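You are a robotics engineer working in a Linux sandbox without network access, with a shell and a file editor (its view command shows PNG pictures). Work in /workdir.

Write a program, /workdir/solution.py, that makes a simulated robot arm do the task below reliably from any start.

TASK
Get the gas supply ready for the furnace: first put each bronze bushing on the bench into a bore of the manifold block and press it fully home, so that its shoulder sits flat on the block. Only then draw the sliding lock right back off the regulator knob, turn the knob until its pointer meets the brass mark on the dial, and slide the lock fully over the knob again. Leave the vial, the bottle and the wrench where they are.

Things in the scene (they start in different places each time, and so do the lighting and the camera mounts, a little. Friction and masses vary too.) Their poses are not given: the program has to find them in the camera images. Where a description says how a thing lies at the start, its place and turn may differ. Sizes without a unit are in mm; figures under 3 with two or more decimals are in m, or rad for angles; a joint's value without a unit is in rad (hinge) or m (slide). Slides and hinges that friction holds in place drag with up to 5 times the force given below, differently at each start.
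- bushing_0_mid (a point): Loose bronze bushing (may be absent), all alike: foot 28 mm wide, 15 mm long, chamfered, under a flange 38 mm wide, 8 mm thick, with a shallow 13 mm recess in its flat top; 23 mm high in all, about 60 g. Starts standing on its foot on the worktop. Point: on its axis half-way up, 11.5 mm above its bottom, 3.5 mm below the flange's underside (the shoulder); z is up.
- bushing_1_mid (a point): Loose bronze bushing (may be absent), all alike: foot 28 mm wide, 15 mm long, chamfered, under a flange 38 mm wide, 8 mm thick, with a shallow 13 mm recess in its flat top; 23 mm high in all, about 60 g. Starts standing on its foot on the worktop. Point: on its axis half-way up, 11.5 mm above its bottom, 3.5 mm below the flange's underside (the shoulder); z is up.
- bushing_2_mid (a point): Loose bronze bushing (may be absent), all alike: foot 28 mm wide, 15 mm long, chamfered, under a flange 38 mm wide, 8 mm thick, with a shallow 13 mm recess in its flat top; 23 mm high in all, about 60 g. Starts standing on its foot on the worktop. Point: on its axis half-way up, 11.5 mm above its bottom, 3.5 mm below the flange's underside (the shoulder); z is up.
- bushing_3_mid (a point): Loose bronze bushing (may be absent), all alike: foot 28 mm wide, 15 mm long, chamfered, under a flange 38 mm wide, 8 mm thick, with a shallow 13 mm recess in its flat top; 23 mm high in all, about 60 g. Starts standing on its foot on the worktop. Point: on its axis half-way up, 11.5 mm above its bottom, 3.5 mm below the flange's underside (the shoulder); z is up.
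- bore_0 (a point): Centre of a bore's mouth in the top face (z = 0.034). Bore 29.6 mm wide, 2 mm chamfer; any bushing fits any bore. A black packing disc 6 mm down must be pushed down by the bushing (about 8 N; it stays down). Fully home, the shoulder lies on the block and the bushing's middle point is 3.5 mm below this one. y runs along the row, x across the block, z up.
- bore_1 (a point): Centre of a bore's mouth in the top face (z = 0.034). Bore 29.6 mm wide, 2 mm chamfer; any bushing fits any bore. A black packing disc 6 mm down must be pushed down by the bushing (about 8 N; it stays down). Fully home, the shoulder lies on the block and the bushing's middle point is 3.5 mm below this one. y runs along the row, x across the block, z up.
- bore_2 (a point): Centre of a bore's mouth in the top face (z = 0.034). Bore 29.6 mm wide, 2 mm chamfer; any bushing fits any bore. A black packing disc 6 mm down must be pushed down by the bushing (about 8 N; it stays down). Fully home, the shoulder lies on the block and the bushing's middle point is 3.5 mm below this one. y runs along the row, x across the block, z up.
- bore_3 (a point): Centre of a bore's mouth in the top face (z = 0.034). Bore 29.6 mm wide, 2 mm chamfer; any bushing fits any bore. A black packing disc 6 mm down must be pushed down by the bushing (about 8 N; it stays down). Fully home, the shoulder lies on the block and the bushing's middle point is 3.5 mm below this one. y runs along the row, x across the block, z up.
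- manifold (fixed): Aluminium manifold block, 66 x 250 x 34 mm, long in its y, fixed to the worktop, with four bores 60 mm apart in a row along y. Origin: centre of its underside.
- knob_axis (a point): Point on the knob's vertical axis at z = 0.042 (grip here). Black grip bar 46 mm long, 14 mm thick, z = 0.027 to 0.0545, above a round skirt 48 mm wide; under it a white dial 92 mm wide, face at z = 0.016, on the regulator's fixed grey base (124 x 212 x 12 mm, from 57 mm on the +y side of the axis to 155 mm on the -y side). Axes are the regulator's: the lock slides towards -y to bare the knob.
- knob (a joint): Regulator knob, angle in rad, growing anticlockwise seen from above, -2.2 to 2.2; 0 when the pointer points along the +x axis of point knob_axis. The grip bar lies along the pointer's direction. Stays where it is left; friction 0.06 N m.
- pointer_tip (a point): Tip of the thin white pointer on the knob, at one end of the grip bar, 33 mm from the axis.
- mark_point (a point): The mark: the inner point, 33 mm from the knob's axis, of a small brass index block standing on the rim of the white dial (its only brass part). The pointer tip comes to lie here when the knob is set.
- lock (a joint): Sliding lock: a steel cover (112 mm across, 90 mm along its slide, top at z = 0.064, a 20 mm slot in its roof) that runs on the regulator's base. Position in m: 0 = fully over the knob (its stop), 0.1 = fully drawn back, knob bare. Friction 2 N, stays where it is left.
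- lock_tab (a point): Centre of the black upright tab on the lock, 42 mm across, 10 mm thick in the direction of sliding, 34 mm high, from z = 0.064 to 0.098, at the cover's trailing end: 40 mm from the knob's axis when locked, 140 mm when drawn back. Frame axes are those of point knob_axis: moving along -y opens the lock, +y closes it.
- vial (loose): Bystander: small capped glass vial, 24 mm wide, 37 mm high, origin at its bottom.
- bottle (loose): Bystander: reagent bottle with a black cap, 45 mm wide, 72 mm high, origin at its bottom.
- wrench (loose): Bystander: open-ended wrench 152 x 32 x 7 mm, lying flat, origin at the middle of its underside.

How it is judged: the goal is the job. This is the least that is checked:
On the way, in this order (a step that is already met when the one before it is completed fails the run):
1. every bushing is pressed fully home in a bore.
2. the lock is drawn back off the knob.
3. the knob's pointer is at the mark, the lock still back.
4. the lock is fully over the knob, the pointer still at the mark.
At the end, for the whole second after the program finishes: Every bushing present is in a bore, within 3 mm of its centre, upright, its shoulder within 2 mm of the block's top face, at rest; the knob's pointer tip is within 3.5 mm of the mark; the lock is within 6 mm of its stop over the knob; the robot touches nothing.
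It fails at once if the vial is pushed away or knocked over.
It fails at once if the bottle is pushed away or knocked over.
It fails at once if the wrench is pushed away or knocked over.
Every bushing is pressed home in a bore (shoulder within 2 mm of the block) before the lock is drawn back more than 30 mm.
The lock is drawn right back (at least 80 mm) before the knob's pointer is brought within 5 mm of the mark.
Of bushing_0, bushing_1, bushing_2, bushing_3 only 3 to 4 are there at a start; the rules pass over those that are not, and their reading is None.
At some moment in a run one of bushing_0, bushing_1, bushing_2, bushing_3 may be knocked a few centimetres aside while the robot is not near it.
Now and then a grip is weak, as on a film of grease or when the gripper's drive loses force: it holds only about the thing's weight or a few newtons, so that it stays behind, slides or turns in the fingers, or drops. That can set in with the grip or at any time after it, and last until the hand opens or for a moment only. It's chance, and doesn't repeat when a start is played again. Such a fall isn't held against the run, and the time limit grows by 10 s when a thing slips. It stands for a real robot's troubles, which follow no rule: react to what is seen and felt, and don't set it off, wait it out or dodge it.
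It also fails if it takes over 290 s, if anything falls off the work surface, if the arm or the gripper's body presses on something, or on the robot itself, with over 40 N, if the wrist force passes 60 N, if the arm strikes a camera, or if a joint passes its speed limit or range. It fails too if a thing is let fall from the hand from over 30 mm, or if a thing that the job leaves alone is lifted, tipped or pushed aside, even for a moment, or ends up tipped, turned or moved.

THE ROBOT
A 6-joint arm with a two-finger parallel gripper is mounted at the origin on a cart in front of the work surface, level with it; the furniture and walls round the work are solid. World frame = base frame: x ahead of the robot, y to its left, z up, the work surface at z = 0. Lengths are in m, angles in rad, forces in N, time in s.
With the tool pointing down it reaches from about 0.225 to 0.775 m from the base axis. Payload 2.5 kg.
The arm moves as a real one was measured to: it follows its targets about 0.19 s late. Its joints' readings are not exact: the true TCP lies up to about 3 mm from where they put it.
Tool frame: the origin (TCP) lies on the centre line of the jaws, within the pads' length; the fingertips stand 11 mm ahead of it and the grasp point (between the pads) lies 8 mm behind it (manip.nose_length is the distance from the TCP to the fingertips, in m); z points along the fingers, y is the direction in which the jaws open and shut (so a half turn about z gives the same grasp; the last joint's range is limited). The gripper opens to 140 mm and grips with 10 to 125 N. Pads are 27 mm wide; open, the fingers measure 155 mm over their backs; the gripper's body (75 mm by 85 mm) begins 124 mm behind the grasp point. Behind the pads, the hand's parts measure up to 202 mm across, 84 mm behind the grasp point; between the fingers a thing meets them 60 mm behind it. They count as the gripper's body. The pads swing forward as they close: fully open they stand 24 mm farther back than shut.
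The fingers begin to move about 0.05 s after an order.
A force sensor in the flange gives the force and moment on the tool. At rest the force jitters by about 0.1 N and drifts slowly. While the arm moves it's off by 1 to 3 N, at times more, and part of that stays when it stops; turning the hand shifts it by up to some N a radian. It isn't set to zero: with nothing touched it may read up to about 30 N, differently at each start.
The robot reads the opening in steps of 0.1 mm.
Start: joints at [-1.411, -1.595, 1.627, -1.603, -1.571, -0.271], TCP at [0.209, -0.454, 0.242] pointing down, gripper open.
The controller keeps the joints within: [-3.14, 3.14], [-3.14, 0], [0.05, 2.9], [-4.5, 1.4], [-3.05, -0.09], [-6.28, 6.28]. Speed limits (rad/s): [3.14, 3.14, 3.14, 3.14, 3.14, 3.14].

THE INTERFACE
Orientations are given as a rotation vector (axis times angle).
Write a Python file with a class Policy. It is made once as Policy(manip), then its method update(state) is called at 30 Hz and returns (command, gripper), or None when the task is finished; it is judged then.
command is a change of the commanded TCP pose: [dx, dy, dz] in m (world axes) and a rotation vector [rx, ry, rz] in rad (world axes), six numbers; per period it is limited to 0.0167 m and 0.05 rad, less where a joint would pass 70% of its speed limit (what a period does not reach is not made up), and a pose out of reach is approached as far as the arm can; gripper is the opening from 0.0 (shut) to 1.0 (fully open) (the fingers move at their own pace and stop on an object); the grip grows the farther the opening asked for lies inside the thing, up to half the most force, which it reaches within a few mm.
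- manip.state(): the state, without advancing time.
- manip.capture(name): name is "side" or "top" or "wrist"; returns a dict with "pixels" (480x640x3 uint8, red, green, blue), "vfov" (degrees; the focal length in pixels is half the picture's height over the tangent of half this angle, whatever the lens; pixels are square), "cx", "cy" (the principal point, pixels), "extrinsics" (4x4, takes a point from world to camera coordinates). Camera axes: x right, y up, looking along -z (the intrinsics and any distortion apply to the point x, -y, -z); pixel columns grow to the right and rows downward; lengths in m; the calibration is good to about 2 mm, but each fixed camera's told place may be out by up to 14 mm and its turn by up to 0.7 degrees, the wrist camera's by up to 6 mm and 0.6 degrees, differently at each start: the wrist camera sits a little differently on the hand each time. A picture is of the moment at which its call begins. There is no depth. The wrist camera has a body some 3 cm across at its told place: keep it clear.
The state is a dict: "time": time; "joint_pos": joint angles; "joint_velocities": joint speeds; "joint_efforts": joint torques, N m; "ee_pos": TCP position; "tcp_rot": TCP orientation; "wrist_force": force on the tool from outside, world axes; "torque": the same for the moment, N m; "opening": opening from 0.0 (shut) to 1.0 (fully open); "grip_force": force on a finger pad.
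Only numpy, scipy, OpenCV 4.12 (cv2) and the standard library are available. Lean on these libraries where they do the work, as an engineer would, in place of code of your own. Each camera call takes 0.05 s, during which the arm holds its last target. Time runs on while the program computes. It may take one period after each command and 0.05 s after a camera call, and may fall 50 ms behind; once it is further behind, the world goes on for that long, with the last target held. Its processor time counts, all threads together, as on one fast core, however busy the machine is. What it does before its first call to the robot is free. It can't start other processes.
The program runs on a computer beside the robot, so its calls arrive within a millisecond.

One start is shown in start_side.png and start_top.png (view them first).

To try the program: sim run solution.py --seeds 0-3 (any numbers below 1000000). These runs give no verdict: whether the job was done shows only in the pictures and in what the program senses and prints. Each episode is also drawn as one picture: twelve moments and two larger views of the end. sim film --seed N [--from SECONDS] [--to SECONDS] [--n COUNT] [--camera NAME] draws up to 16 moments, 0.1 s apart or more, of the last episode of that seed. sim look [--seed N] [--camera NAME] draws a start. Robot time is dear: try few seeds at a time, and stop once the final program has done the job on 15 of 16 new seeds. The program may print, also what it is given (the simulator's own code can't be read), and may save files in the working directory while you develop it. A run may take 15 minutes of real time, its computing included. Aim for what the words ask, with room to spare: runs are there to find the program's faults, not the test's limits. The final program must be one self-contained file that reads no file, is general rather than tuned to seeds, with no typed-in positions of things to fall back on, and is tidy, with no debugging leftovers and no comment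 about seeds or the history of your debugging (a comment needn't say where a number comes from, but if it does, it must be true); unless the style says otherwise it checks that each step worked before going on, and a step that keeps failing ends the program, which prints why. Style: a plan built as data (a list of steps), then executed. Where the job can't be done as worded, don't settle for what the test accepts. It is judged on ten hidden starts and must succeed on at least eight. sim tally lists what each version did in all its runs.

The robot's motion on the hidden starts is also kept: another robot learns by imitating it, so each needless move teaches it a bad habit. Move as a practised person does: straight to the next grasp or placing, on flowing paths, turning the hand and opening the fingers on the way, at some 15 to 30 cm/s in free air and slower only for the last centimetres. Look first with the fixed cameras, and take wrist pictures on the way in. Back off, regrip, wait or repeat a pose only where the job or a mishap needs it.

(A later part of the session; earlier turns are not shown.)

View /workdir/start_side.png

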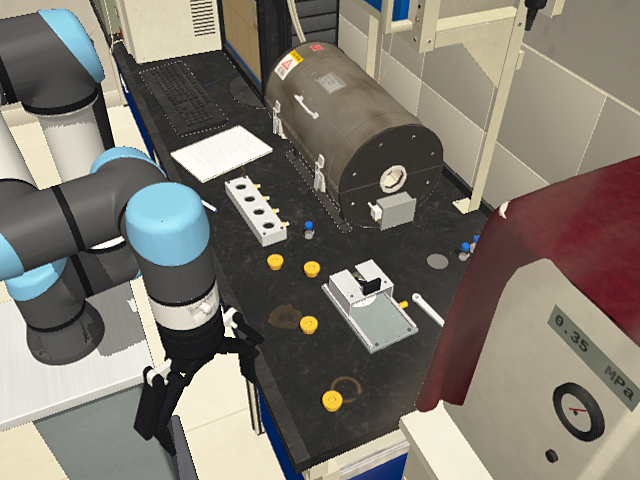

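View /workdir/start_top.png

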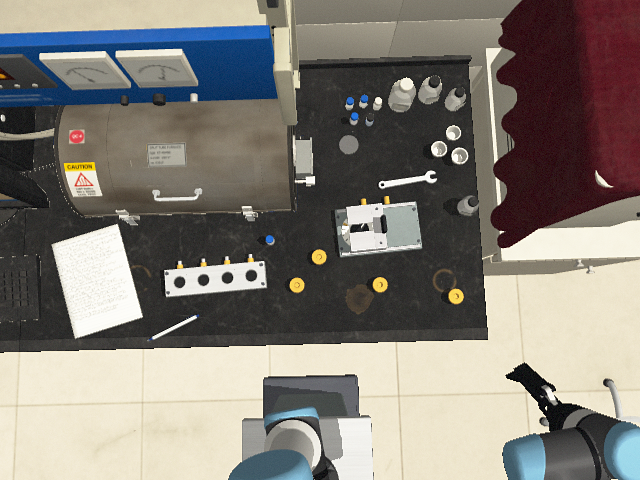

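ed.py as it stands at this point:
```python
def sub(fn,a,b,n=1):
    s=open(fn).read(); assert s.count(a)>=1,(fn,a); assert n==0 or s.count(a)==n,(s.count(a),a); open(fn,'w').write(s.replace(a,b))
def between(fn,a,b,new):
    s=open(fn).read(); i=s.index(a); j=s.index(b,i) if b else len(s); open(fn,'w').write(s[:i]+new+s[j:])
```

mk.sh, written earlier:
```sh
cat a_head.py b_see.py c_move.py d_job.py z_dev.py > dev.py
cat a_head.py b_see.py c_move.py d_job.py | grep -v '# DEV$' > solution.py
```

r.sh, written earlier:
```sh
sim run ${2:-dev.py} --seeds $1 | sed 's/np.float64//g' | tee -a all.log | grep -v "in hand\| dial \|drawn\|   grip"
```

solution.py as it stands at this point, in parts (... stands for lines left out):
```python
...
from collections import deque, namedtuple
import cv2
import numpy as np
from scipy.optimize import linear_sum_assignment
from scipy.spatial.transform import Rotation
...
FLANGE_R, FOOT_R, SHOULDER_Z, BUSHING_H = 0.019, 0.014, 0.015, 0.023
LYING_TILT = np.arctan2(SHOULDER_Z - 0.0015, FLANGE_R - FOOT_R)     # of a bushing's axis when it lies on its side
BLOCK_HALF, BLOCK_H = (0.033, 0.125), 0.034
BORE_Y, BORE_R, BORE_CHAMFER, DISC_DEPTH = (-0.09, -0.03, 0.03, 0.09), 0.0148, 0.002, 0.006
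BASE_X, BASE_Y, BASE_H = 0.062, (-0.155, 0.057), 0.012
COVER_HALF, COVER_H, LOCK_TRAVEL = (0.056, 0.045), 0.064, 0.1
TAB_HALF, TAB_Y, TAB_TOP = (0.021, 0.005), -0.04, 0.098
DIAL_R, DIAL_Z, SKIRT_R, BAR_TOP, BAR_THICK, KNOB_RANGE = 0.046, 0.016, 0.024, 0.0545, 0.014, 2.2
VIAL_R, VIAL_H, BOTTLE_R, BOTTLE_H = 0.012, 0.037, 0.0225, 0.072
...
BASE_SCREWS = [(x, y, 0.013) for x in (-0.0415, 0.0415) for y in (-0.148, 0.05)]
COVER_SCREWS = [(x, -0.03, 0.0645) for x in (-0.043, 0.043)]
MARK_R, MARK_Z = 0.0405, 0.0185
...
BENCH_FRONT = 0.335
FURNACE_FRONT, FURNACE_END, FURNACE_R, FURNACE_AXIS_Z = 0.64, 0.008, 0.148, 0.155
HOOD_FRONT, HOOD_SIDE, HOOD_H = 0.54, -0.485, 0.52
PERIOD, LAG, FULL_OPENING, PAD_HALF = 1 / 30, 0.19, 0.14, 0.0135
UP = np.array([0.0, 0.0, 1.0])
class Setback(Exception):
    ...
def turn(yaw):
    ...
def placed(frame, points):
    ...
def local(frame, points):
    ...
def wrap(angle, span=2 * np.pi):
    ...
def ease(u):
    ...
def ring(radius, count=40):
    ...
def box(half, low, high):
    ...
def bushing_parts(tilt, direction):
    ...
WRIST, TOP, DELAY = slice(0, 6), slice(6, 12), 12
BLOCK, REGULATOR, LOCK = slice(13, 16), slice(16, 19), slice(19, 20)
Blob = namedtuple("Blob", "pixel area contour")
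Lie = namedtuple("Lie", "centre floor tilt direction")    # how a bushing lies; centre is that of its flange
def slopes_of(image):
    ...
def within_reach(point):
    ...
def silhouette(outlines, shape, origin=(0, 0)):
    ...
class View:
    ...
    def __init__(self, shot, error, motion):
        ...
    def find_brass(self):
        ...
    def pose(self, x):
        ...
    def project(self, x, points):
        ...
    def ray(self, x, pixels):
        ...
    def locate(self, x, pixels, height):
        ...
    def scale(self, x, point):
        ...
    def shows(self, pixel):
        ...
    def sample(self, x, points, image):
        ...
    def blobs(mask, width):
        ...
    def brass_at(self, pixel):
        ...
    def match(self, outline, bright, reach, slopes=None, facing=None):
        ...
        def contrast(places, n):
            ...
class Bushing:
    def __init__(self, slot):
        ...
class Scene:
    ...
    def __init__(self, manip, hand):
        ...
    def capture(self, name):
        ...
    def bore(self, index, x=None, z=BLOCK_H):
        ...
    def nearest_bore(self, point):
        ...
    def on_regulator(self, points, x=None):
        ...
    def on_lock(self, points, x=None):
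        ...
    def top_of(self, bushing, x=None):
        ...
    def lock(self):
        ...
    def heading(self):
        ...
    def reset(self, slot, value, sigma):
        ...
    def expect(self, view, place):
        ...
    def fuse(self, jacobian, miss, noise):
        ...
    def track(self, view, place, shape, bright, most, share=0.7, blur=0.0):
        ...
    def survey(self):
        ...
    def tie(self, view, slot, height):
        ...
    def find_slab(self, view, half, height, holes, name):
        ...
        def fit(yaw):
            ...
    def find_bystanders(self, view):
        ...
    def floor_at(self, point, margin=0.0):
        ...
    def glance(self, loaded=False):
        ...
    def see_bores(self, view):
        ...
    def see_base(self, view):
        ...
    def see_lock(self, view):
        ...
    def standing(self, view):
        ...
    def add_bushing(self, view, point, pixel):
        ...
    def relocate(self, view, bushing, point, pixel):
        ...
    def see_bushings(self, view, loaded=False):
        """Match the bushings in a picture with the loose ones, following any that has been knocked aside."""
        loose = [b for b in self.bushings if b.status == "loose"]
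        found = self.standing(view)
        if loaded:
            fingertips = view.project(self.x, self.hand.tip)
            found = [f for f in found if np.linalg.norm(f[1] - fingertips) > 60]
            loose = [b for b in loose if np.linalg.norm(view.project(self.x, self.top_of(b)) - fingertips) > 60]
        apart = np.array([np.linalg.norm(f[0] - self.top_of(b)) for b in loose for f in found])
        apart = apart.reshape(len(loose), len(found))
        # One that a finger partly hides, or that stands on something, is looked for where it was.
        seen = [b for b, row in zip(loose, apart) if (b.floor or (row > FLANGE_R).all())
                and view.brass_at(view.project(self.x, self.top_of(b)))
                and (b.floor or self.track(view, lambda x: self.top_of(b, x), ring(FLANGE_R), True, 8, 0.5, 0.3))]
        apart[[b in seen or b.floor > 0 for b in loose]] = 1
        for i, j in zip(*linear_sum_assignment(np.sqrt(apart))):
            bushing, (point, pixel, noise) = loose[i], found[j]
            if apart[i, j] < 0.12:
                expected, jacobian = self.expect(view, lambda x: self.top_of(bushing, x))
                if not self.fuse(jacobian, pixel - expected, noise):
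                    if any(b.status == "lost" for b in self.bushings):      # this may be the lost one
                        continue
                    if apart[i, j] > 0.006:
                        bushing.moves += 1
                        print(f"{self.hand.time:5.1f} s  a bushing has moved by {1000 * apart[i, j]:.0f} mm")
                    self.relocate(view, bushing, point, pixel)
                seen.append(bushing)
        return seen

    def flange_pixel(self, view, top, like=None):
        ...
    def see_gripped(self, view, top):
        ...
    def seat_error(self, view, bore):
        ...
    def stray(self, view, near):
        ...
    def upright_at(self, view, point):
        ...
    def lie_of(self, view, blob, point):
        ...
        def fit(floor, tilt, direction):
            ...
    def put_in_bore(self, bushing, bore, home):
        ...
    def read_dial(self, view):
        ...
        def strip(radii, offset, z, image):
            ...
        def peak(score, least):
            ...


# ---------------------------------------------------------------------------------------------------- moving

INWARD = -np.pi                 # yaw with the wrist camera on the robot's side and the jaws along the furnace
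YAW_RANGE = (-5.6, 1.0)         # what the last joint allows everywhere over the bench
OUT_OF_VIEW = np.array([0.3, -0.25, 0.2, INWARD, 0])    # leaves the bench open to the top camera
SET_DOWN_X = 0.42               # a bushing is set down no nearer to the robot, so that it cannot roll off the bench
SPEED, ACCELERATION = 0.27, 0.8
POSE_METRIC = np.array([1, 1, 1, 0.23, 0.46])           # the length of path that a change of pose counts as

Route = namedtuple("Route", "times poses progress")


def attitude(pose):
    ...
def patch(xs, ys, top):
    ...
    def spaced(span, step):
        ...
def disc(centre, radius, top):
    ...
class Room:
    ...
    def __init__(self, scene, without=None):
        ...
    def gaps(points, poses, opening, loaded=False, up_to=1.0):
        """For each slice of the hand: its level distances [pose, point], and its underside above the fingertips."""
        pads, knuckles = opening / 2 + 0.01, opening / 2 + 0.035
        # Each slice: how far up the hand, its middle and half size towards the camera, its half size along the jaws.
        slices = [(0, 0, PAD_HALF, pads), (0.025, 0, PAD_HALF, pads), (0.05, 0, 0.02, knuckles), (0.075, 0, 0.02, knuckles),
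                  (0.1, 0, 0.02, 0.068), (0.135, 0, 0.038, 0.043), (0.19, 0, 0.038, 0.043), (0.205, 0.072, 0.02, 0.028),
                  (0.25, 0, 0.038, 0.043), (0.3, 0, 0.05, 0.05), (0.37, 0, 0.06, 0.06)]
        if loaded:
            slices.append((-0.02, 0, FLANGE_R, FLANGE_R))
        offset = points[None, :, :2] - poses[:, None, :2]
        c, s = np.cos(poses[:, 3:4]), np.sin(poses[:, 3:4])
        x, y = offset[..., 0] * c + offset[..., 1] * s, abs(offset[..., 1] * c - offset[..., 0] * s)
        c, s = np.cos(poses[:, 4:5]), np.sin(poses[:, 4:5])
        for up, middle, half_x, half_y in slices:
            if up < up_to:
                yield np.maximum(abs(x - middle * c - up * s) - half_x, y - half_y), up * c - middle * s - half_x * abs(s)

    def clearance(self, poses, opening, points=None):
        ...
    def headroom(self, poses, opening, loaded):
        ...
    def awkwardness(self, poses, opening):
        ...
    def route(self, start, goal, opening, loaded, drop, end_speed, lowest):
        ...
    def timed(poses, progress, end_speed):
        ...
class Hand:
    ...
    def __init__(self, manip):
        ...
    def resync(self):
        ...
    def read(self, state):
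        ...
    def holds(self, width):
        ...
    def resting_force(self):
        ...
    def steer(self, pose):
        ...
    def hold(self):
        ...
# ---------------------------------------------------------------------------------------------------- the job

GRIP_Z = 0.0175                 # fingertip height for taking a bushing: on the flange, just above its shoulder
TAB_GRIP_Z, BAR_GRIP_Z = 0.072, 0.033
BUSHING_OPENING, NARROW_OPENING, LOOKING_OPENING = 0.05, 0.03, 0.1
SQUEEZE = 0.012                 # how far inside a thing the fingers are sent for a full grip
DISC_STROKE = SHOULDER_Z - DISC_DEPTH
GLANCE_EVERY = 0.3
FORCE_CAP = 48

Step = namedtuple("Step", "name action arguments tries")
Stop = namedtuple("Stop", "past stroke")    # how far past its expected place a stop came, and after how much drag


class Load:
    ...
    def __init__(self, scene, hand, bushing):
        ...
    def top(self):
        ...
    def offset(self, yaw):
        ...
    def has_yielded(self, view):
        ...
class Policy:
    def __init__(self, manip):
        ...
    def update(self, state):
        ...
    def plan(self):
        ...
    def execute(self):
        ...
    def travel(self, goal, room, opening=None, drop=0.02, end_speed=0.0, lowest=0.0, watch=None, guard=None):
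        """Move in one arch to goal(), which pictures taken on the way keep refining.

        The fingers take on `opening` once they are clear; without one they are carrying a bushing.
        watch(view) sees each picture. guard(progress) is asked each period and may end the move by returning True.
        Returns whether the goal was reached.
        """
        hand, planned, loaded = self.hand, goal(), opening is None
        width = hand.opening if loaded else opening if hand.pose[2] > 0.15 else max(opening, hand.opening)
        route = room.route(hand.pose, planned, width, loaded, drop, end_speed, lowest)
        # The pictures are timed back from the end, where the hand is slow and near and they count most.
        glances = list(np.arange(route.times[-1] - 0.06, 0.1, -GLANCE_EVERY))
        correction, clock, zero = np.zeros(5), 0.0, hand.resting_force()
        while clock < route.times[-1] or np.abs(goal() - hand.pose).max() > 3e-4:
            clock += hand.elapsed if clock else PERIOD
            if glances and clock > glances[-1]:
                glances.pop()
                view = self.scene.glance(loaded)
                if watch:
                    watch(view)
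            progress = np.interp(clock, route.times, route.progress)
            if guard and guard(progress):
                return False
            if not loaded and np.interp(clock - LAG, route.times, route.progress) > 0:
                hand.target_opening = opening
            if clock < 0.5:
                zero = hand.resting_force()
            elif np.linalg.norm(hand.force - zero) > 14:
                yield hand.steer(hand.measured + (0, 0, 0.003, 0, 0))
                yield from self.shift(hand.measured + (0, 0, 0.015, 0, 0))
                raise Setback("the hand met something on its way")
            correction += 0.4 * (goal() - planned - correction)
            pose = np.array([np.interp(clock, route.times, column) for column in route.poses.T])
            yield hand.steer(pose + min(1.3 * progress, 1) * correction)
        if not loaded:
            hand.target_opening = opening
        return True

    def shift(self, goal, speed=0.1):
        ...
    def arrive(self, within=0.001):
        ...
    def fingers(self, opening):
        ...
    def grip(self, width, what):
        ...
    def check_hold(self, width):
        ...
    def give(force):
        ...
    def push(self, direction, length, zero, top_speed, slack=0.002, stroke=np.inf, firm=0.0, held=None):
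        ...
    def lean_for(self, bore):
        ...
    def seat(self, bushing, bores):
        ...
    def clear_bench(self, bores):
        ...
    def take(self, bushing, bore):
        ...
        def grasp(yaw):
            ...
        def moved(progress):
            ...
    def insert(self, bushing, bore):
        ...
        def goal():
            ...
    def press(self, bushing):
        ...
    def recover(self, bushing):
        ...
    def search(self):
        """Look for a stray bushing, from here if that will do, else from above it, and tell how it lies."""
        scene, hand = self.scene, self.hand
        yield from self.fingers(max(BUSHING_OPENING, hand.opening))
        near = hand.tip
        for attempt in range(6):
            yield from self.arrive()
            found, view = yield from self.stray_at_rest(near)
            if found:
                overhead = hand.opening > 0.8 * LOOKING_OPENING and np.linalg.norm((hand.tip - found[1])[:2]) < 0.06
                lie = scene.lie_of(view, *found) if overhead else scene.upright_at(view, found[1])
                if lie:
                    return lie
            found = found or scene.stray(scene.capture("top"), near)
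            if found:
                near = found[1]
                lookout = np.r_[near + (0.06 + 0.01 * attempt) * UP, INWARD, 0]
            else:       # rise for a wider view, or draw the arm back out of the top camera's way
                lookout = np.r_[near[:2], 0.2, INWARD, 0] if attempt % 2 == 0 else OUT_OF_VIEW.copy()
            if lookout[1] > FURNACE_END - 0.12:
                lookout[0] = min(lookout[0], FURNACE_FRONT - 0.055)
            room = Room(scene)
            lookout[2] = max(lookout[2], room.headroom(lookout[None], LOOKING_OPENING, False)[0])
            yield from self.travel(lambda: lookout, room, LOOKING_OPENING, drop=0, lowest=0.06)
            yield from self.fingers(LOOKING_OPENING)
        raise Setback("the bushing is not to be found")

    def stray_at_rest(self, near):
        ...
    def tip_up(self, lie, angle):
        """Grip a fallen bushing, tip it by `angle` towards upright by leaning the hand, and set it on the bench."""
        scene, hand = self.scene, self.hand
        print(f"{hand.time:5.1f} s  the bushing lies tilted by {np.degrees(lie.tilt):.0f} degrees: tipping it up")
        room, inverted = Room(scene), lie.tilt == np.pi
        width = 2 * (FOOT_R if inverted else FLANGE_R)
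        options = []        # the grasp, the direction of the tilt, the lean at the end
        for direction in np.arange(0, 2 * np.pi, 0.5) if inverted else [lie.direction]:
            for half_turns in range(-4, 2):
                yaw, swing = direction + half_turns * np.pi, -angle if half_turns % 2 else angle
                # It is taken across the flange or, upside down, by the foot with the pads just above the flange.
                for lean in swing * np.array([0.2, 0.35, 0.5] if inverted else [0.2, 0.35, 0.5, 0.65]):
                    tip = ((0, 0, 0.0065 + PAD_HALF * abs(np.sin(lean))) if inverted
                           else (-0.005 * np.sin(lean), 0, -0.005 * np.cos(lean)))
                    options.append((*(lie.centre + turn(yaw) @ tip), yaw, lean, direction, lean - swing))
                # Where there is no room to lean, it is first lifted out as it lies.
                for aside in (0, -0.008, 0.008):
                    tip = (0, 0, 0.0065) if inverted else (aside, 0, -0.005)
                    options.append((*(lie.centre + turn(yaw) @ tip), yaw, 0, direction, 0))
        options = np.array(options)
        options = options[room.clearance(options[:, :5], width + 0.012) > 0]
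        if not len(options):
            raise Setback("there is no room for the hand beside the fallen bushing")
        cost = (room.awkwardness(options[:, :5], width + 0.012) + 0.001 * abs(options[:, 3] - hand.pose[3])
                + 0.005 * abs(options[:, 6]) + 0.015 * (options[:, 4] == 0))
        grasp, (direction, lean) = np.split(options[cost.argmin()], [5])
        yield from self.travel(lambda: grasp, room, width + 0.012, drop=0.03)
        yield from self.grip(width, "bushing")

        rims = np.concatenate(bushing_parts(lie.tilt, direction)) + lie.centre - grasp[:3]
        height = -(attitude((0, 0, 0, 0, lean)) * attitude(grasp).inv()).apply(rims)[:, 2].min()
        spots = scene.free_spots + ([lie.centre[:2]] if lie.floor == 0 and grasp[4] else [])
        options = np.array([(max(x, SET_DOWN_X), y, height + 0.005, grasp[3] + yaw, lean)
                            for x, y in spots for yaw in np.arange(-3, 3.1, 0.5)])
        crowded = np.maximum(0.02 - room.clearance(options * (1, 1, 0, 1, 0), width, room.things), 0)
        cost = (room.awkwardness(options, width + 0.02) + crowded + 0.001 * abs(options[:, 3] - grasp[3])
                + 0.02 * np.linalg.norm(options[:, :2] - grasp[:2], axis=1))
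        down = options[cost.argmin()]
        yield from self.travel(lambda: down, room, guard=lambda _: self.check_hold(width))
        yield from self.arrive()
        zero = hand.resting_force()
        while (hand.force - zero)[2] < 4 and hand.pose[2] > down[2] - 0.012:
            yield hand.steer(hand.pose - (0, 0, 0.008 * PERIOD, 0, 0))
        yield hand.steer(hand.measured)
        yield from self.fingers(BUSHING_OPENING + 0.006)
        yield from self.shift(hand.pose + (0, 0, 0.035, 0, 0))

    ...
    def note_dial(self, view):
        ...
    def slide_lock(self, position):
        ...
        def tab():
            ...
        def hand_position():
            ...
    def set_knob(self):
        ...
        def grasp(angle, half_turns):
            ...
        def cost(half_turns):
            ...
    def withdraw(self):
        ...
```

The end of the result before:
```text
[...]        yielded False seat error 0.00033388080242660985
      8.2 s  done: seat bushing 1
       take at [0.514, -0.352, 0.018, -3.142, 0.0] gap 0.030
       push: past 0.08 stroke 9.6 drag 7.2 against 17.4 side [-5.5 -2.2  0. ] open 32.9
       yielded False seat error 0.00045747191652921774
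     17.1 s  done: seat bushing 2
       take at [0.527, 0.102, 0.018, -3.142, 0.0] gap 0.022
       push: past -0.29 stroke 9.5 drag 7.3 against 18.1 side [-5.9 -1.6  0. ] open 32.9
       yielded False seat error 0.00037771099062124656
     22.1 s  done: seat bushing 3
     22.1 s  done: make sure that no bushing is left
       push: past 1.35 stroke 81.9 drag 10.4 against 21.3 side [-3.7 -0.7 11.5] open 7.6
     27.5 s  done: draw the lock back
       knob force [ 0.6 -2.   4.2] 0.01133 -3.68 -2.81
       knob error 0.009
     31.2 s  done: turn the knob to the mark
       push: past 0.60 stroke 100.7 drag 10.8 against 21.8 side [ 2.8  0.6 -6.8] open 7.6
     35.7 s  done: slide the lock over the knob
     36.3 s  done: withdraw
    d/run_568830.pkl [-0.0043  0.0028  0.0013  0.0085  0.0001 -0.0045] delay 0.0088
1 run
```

```bash
cd /workdir && cat show.py; python show.py d/run_555341.pkl 30 36.5 0.6
```

View /workdir/m0.png

```text
import sys,pickle,cv2,numpy as np
from g import load
log,pics=load(sys.argv[1]); a,b=float(sys.argv[2]),float(sys.argv[3]); sc=float(sys.argv[4]) if len(sys.argv)>4 else .6
I=[]
for i,p in enumerate(pics):
    if a<=p['t']<=b:
        im=p['pixels'][...,::-1].copy()
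        if sc<0: im=im[170:370,230:430]; im=cv2.resize(im,None,fx=-sc,fy=-sc)
        else: im=cv2.resize(im,None,fx=sc,fy=sc,interpolation=cv2.INTER_AREA)
        cv2.putText(im,f"{i} {p['t']:.2f} z{p['pose'][2]*1000:.0f}",(5,18),0,.55,(0,0,255),2); I.append(im)
n=max(1,1950//I[0].shape[1]); n=min(n,len(I))
while len(I)%n: I.append(I[0]*0)
cv2.imwrite('m0.png',np.vstack([np.hstack(I[i:i+n]) for i in range(0,len(I),n)]))
```

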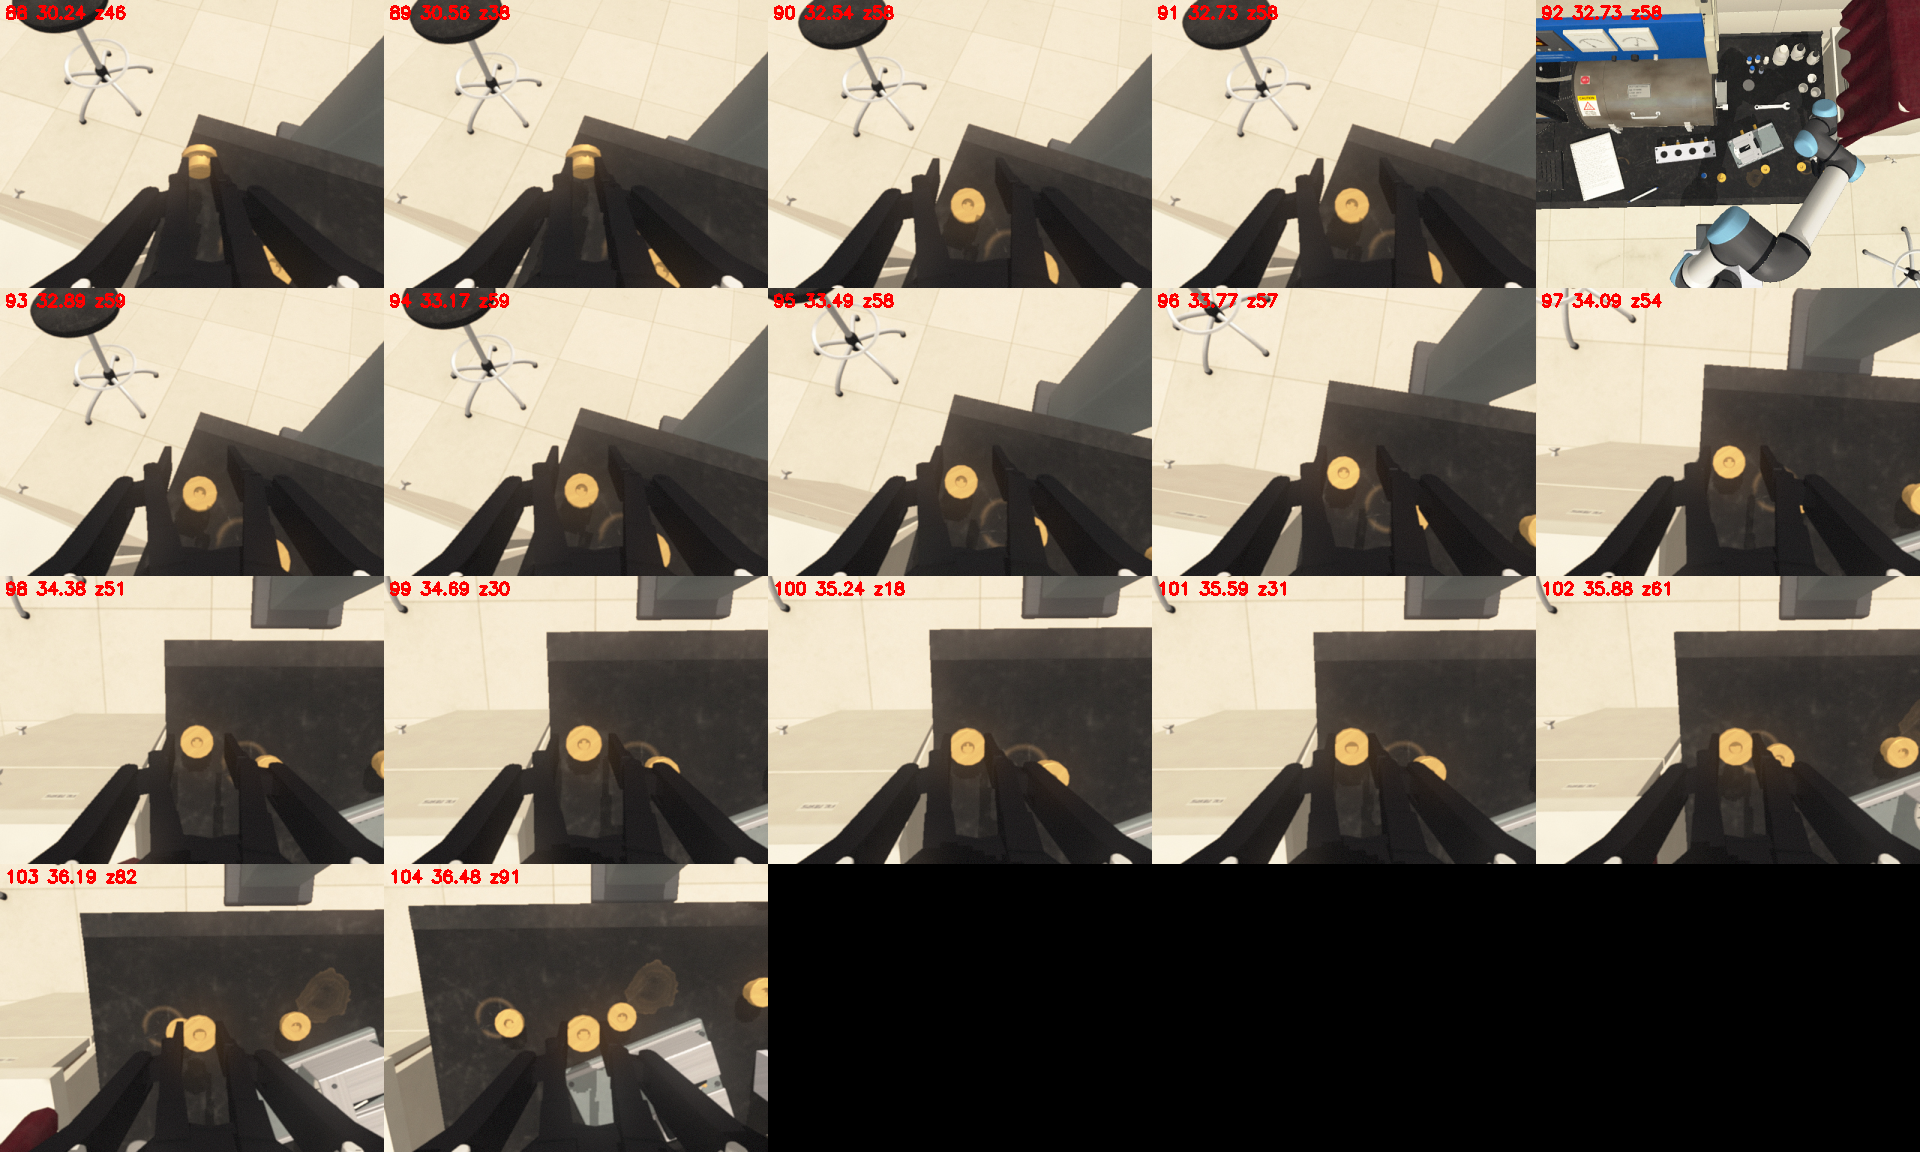

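```bash
cd /workdir && cat > e24.py <<'EOF'
from ed import *
sub('d_job.py',"lie = scene.lie_of(view, *found) if overhead else scene.upright_at(view, found[1])","lie = scene.upright_at(view, found[1]) or (overhead and scene.lie_of(view, *found))")
sub('c_move.py',"SET_DOWN_X = 0.42               # a bushing is set down no nearer to the robot, so that it cannot roll off the bench",
 "SET_DOWN_LEAST = (0.42, -0.37)  # least x and y for setting a bushing down, so that it cannot roll off the bench")
sub('d_job.py',"""        options = np.array([(max(x, SET_DOWN_X), y, height + 0.005, grasp[3] + yaw, lean)
                            for x, y in spots for yaw in np.arange(-3, 3.1, 0.5)])""","""        options = np.array([(x, y, height + 0.005, grasp[3] + yaw, lean)
                            for x, y in np.maximum(spots, SET_DOWN_LEAST) for yaw in np.arange(-3, 3.1, 0.5)])""")
EOF
python e24.py; sh mk.sh; python -m py_compile solution.py; awk 'length>120{print FILENAME": "FNR": "length": "$0}' solution.py; python - <<'EOF'
import ast,re,collections
s=open('/workdir/solution.py').read(); t=ast.parse(s)
names=collections.Counter(re.findall(r'[A-Za-z_]\w*',s))
defs=set()
for n in ast.walk(t):
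    if isinstance(n,(ast.FunctionDef,ast.ClassDef)): defs.add(n.name)
    if isinstance(n,ast.Name) and isinstance(n.ctx,ast.Store): defs.add(n.id)
    if isinstance(n,ast.Attribute) and isinstance(n.ctx,ast.Store): defs.add(n.attr)
    if isinstance(n,ast.arg): defs.add(n.arg)
print([d for d in defs if names[d]<2])
for f in ast.walk(t):
    if isinstance(f,ast.FunctionDef):
        st={n.id for n in ast.walk(f) if isinstance(n,ast.Name) and isinstance(n.ctx,ast.Store)}|{a.arg for a in f.args.args}
        ld={n.id for n in ast.walk(f) if isinstance(n,ast.Name) and isinstance(n.ctx,ast.Load)}
        if st-ld-{'_','self'}: print(f.name,st-ld-{'_','self'})
at={n.attr for n in ast.walk(t) if isinstance(n,ast.Attribute) and isinstance(n.ctx,ast.Store)}-{n.attr for n in ast.walk(t) if isinstance(n,ast.Attribute) and isinstance(n.ctx,ast.Load)}
print(at)
EOF
wc -l solution.py; grep -n -i "seed\|DEV\|debug" solution.py; grep -n "print" solution.py
```

```text
solution.py: 419: 123:         if not self.linked and self.hand.time > self.top_time + 0.5:    # so that a knock is not taken for a camera's error
solution.py: 678: 124:         slices = [(0, 0, PAD_HALF, pads), (0.025, 0, PAD_HALF, pads), (0.05, 0, 0.02, knuckles), (0.075, 0, 0.02, knuckles),
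solution.py: 689: 122:                 yield np.maximum(abs(x - middle * c - up * s) - half_x, y - half_y), up * c - middle * s - half_x * abs(s)
['update']
set()
1322 solution.py
500:                        print(f"{self.hand.time:5.1f} s  a bushing has moved by {1000 * apart[i, j]:.0f} mm")
887:            print(f"Stopped: {setback}.")
896:                    print(f"{self.hand.time:5.1f} s  could not {step.name}: {reason}")
899:                    print(f"{self.hand.time:5.1f} s  done: {step.name}")
902:                print(f"Stopped after {step.tries} tries to {step.name}: {reason}.")
1125:        print(f"{hand.time:5.1f} s  the bushing may not be home: pressing it with the fingertips")
1204:        print(f"{hand.time:5.1f} s  the bushing lies tilted by {np.degrees(lie.tilt):.0f} degrees: tipping it up")
```

```bash
cd /workdir && cat > e25.py <<'EOF'
from ed import *
sub('b_see.py',"""        if not self.linked and self.hand.time > self.top_time + 0.5:    # so that a knock is not taken for a camera's error
""","""        # Until the cameras are linked, fresh looks from above keep a knock from being taken for a camera's error.
        if not self.linked and self.hand.time > self.top_time + 0.5:
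""")
between('c_move.py',"        slices = [(0, 0, PAD_HALF","        if loaded:\n            slices","""        slices = [(0, 0, PAD_HALF, pads), (0.025, 0, PAD_HALF, pads), (0.05, 0, 0.02, knuckles),
                  (0.075, 0, 0.02, knuckles), (0.1, 0, 0.02, 0.068), (0.135, 0, 0.038, 0.043), (0.19, 0, 0.038, 0.043),
                  (0.205, 0.072, 0.02, 0.028), (0.25, 0, 0.038, 0.043), (0.3, 0, 0.05, 0.05), (0.37, 0, 0.06, 0.06)]
""")
sub('c_move.py',"""                yield np.maximum(abs(x - middle * c - up * s) - half_x, y - half_y), up * c - middle * s - half_x * abs(s)
""","""                gap = np.maximum(abs(x - middle * c - up * s) - half_x, y - half_y)
                yield gap, up * c - middle * s - half_x * abs(s)
""")
EOF
python e25.py; sh mk.sh; awk 'length>120' solution.py; cat > pl.py <<'EOF'
import pickle,sys,numpy as np,cv2
log,_=pickle.load(open(sys.argv[1],'rb'))
t=np.array([l[0]['time'] for l in log]); m=np.array([l[2] for l in log]); o=np.array([l[0]['opening'] for l in log])
v=np.r_[0,np.linalg.norm(np.diff(m[:,:3],axis=0),axis=1)/np.diff(t)]
im=np.full((900,1800,3),255,np.uint8)
def pl(y,lo,hi,row,c,name):
    P=np.c_[t/t[-1]*1780+10,row*225+215-(y-lo)/(hi-lo)*200]; cv2.polylines(im,[P.astype(int)],False,c,1,cv2.LINE_AA); cv2.putText(im,f"{name} {lo}..{hi}",(10,row*225+20),0,.6,c,1)
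for s in range(int(t[-1])+1): x=int(s/t[-1]*1780+10); cv2.line(im,(x,0),(x,900),(225,225,225))
pl(v,0,.35,0,(0,0,200),'speed'); pl(m[:,2],0,.25,1,(200,0,0),'z'); pl(m[:,3],-5,-1,2,(0,120,0),'yaw'); pl(o*.14,0,.14,3,(0,0,0),'opening')
cv2.imwrite('m0.png',im)
EOF
python pl.py d/run_513299.pkl; sim film --seed 114 --from 28 --n 16 | tail -2
```

View /workdir/m0.png

```text
picture: /workdir/pics/part_2_114.png
```

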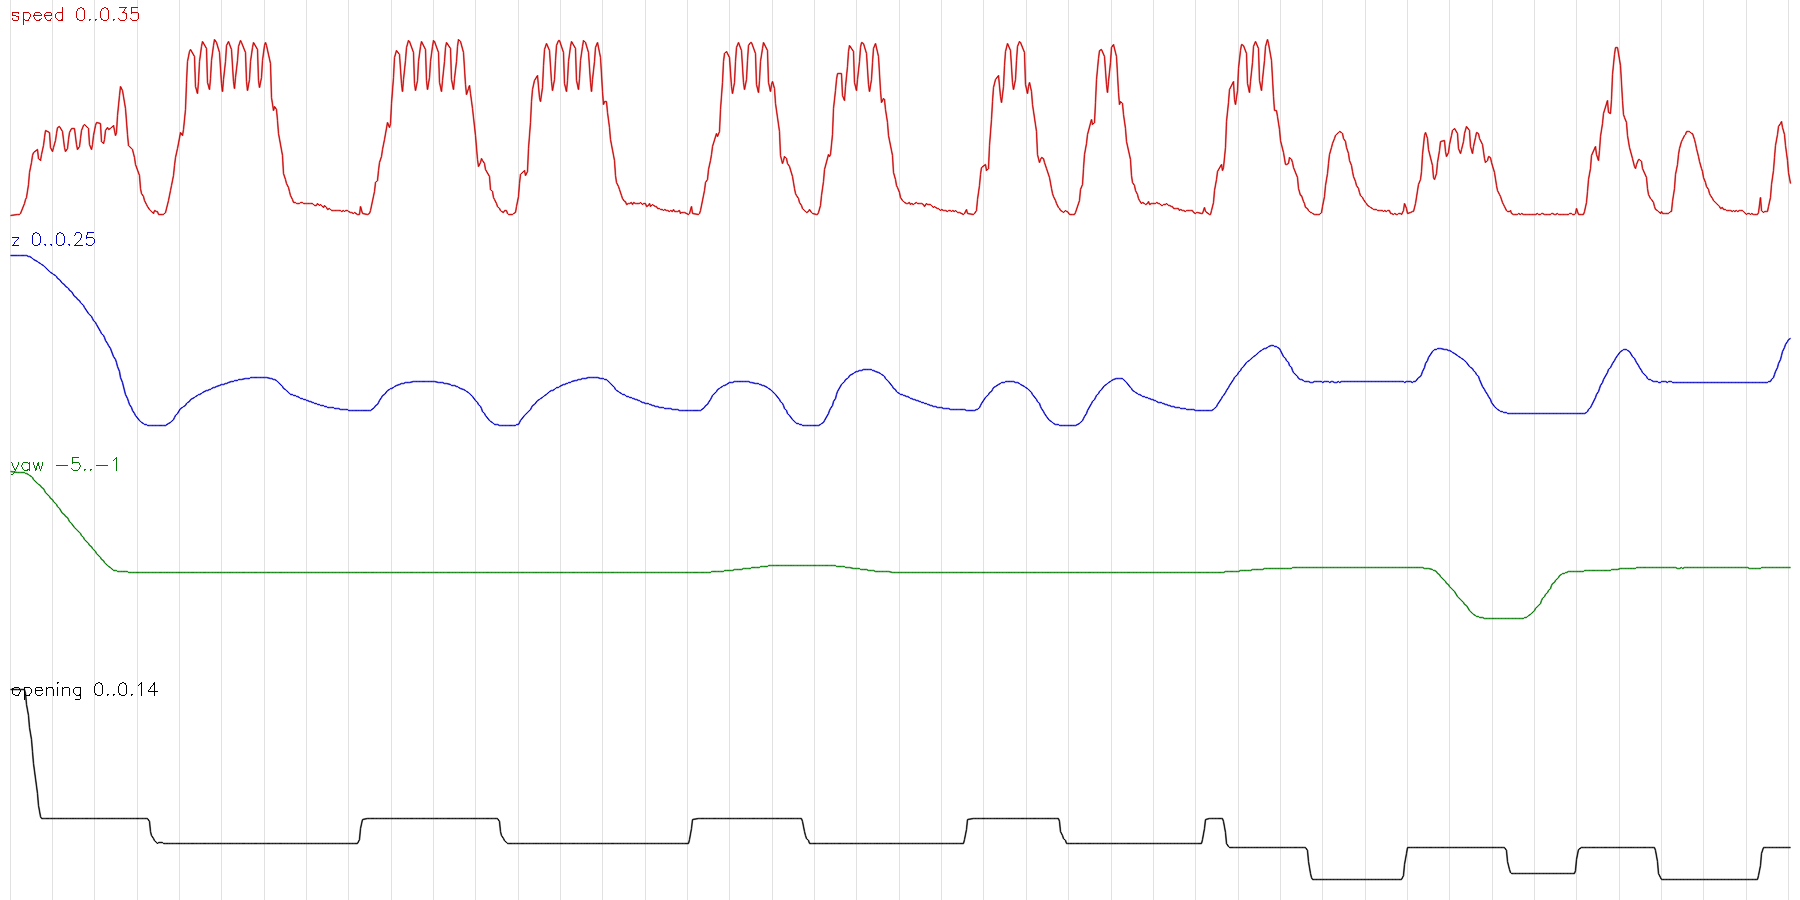

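```bash
cd /workdir && cat > e26.py <<'EOF'
from ed import *
between('d_job.py',"        # The pictures are timed back from the end","        correction, clock, zero","""
        def pose_at(time):
            return np.array([np.interp(time, route.times, column) for column in route.poses.T])

        # A picture holds the arm up for a moment, so they are taken on the way in and on slow stretches only.
        # They are timed back from the end, where they count most.
        glances = [t for t in np.arange(route.times[-1] - 0.06, 0.1, -GLANCE_EVERY) if t > route.times[-1] - WAY_IN
                   or (t > 0.5 and np.linalg.norm((pose_at(t + 0.1) - pose_at(t))[:3]) < 0.02)]
""")
sub('d_job.py',"""            pose = np.array([np.interp(clock, route.times, column) for column in route.poses.T])
            yield hand.steer(pose + min(1.3 * progress, 1) * correction)""","""            yield hand.steer(pose_at(clock) + min(1.3 * progress, 1) * correction)""")
sub('d_job.py',"GLANCE_EVERY = 0.3\n","GLANCE_EVERY, WAY_IN = 0.3, 1.3     # s\n")
EOF
python e26.py; sh mk.sh; awk 'length>120' solution.py; (sh r.sh 117 > o1 & sh r.sh 118 > o2 & sh r.sh 119 > o3 & sh r.sh 120 > o4 & wait); cat o1 o2 o3 o4
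```

View /workdir/pics/part_2_114.png

```text
seed 117: ran (42.33 s, 0.16 s of it while the program computed)
  peaks (forces smoothed over 0.04 s; joint_speed as a share of its limit): {'wrist_N': 22.0, 'joint_speed': 0.45}
  printed:
       take at [0.415, -0.181, 0.018, -3.142, 0.002] gap 0.042
       push: past -0.74 stroke 9.7 drag 6.7 against 17.6 side [-7.  -2.4  0. ] open 32.8
       yielded False seat error 0.0002600269310629939
      8.0 s  done: seat bushing 1
       take at [0.493, -0.253, 0.018, -3.142, 0.0] gap 0.021
       push: past -0.24 stroke 9.7 drag 6.6 against 18.7 side [-5.8 -1.9  0. ] open 32.9
       yielded False seat error 0.00025315580055941756
     15.6 s  done: seat bushing 2
       take at [0.427, -0.04, 0.018, -3.142, 0.0] gap 0.046
       push: past -0.66 stroke 9.7 drag 7.4 against 19.9 side [-8.  -0.5  0. ] open 32.8
       yielded False seat error 0.00026615645133075725
     21.5 s  done: seat bushing 3
       take at [0.469, 0.121, 0.018, -3.142, 0.0] gap 0.018
       push: past -0.39 stroke 9.8 drag 7.2 against 19.5 side [-6.9  0.2  0. ] open 32.8
       yielded False seat error 0.00013867427965272888
     26.2 s  done: seat bushing 4
     26.2 s  done: make sure that no bushing is left
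       push: past 0.68 stroke 82.8 drag 7.3 against 17.4 side [-3.7 -1.  10.4] open 7.6
     30.6 s  done: draw the lock back
       knob force [ 0.7 -8.8  2.6] 0.01133 -4.28 -2.58
       knob error -0.013
     35.7 s  done: turn the knob to the mark
       push: past 0.67 stroke 100.7 drag 7.7 against 18.5 side [ 3.2  0.9 -6. ] open 7.6
     40.1 s  done: slide the lock over the knob
     40.8 s  done: withdraw
    d/run_588674.pkl [-0.0016  0.0021 -0.0037  0.003  -0.0046  0.0003] delay 0.0
1 run
seed 118: ran (47.21 s, 0.07 s of it while the program computed)
  peaks (forces smoothed over 0.04 s; joint_speed as a share of its limit): {'wrist_N': 22.66, 'joint_speed': 0.44}
  printed:
       take at [0.485, -0.28, 0.018, -3.142, 0.044] gap 0.080
       push: past -0.52 stroke 9.5 drag 7.1 against 19.1 side [-5.6 -2.9  0. ] open 32.8
       yielded False seat error 0.0003064343217392262
      8.6 s  done: seat bushing 1
       take at [0.598, -0.328, 0.018, -3.142, 0.0] gap 0.013
       push: past 0.24 stroke 10.0 drag 7.1 against 18.1 side [-5.5 -2.6  0. ] open 33.0
       yielded False seat error 0.00029181351574564246
     17.6 s  done: seat bushing 2
       take at [0.454, -0.127, 0.018, -3.142, 0.0] gap 0.110
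       push: past -0.59 stroke 9.9 drag 6.9 against 17.1 side [-5.3 -2.3  0. ] open 32.8
       yielded False seat error 0.00011053687739234172
     24.7 s  done: seat bushing 3
     24.7 s  a bushing has moved by 50 mm
       take at [0.478, 0.025, 0.018, -3.142, 0.0] gap 0.099
       push: past -0.38 stroke 9.8 drag 7.1 against 19.0 side [-6.1 -1.7  0. ] open 32.8
       yielded False seat error 2.1477850569185405e-05
     30.2 s  done: seat bushing 4
     30.2 s  done: make sure that no bushing is left
       push: past 0.94 stroke 91.9 drag 7.2 against 18.5 side [-5.1 -2.3 10.7] open 7.7
     35.5 s  done: draw the lock back
       knob force [ 4.1 -2.8  0.4] 0.01133 -3.64 -1.85
       knob error -0.018
     40.4 s  done: turn the knob to the mark
       push: past 0.63 stroke 100.5 drag 7.5 against 17.9 side [ 4.7  2.1 -7.5] open 7.6
     45.0 s  done: slide the lock over the knob
     45.7 s  done: withdraw
    d/run_583586.pkl [-0.0026  0.0007 -0.001  -0.0042  0.0003 -0.0045] delay 0.0003
1 run
seed 119: ran (37.73 s, 0.05 s of it while the program computed)
  peaks (forces smoothed over 0.04 s; joint_speed as a share of its limit): {'wrist_N': 22.54, 'joint_speed': 0.45}
  printed:
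       take at [0.421, -0.286, 0.018, -3.142, 0.0] gap 0.109
       push: past -0.25 stroke 9.6 drag 7.2 against 18.6 side [-6.1 -3.1  0. ] open 32.8
       yielded False seat error 0.0004098732269998949
      8.2 s  done: seat bushing 1
       take at [0.44, -0.132, 0.018, -3.142, 0.0] gap 0.111
       push: past -0.30 stroke 9.5 drag 7.1 against 18.6 side [-6.6 -2.5  0. ] open 32.8
       yielded False seat error 0.0003214362312844214
     14.9 s  done: seat bushing 2
       take at [0.449, 0.041, 0.018, -3.142, 0.0] gap 0.055
       push: past -0.27 stroke 9.5 drag 6.9 against 17.3 side [-6.1 -1.2  0. ] open 32.8
       yielded False seat error 0.0003788991409114135
     19.9 s  done: seat bushing 3
     19.9 s  done: make sure that no bushing is left
       push: past 0.89 stroke 87.3 drag 6.3 against 16.6 side [-3.8  0.2  8.7] open 7.6
     25.2 s  done: draw the lock back
       knob force [ 3.5 -3.8  2.8] 0.01133 -4.46 -2.23
       knob error -0.001
     30.8 s  done: turn the knob to the mark
       push: past 0.75 stroke 100.7 drag 6.5 against 17.2 side [ 1.8 -0.1 -1.5] open 7.6
     35.6 s  done: slide the lock over the knob
     36.3 s  done: withdraw
    d/run_501470.pkl [-0.     -0.0065  0.0015 -0.0054 -0.0032 -0.0047] delay 0.0075
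1 run
seed 120: ran (36.0 s, 0.05 s of it while the program computed)
  peaks (forces smoothed over 0.04 s; joint_speed as a share of its limit): {'wrist_N': 20.18, 'joint_speed': 0.45}
  printed:
       take at [0.581, -0.424, 0.018, -3.272, 0.0] gap -0.005
       push: past 0.69 stroke 9.4 drag 7.2 against 18.6 side [-6.1 -2.5  0. ] open 33.0
       yielded False seat error 0.000593625253352869
      9.0 s  done: seat bushing 1
       take at [0.498, -0.087, 0.018, -3.142, 0.0] gap 0.049
       push: past -0.19 stroke 9.7 drag 7.2 against 17.4 side [-6.4 -2.2  0. ] open 32.8
       yielded False seat error 0.0011175124502084512
     15.3 s  done: seat bushing 2
       take at [0.42, 0.096, 0.018, -3.142, 0.0] gap 0.037
       push: past -0.36 stroke 9.7 drag 7.3 against 18.5 side [-6.8 -0.8  0. ] open 32.8
       yielded False seat error 0.000249342800034612
     19.9 s  done: seat bushing 3
     19.9 s  done: make sure that no bushing is left
       push: past -0.01 stroke 96.7 drag 4.3 against 14.4 side [-4.  -0.8  9.5] open 7.6
     24.6 s  done: draw the lock back
       knob force [0.3 1.1 4.4] 0.01133 -4.11 -2.46
       knob error 0.005
     29.4 s  done: turn the knob to the mark
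       push: past 0.83 stroke 100.6 drag 4.7 against 15.5 side [ 3.1  0.6 -2.9] open 7.6
     33.9 s  done: slide the lock over the knob
     34.5 s  done: withdraw
    d/run_495511.pkl [-0.0034 -0.0001 -0.0001  0.0056  0.0022 -0.0017] delay 0.0104
1 run
```

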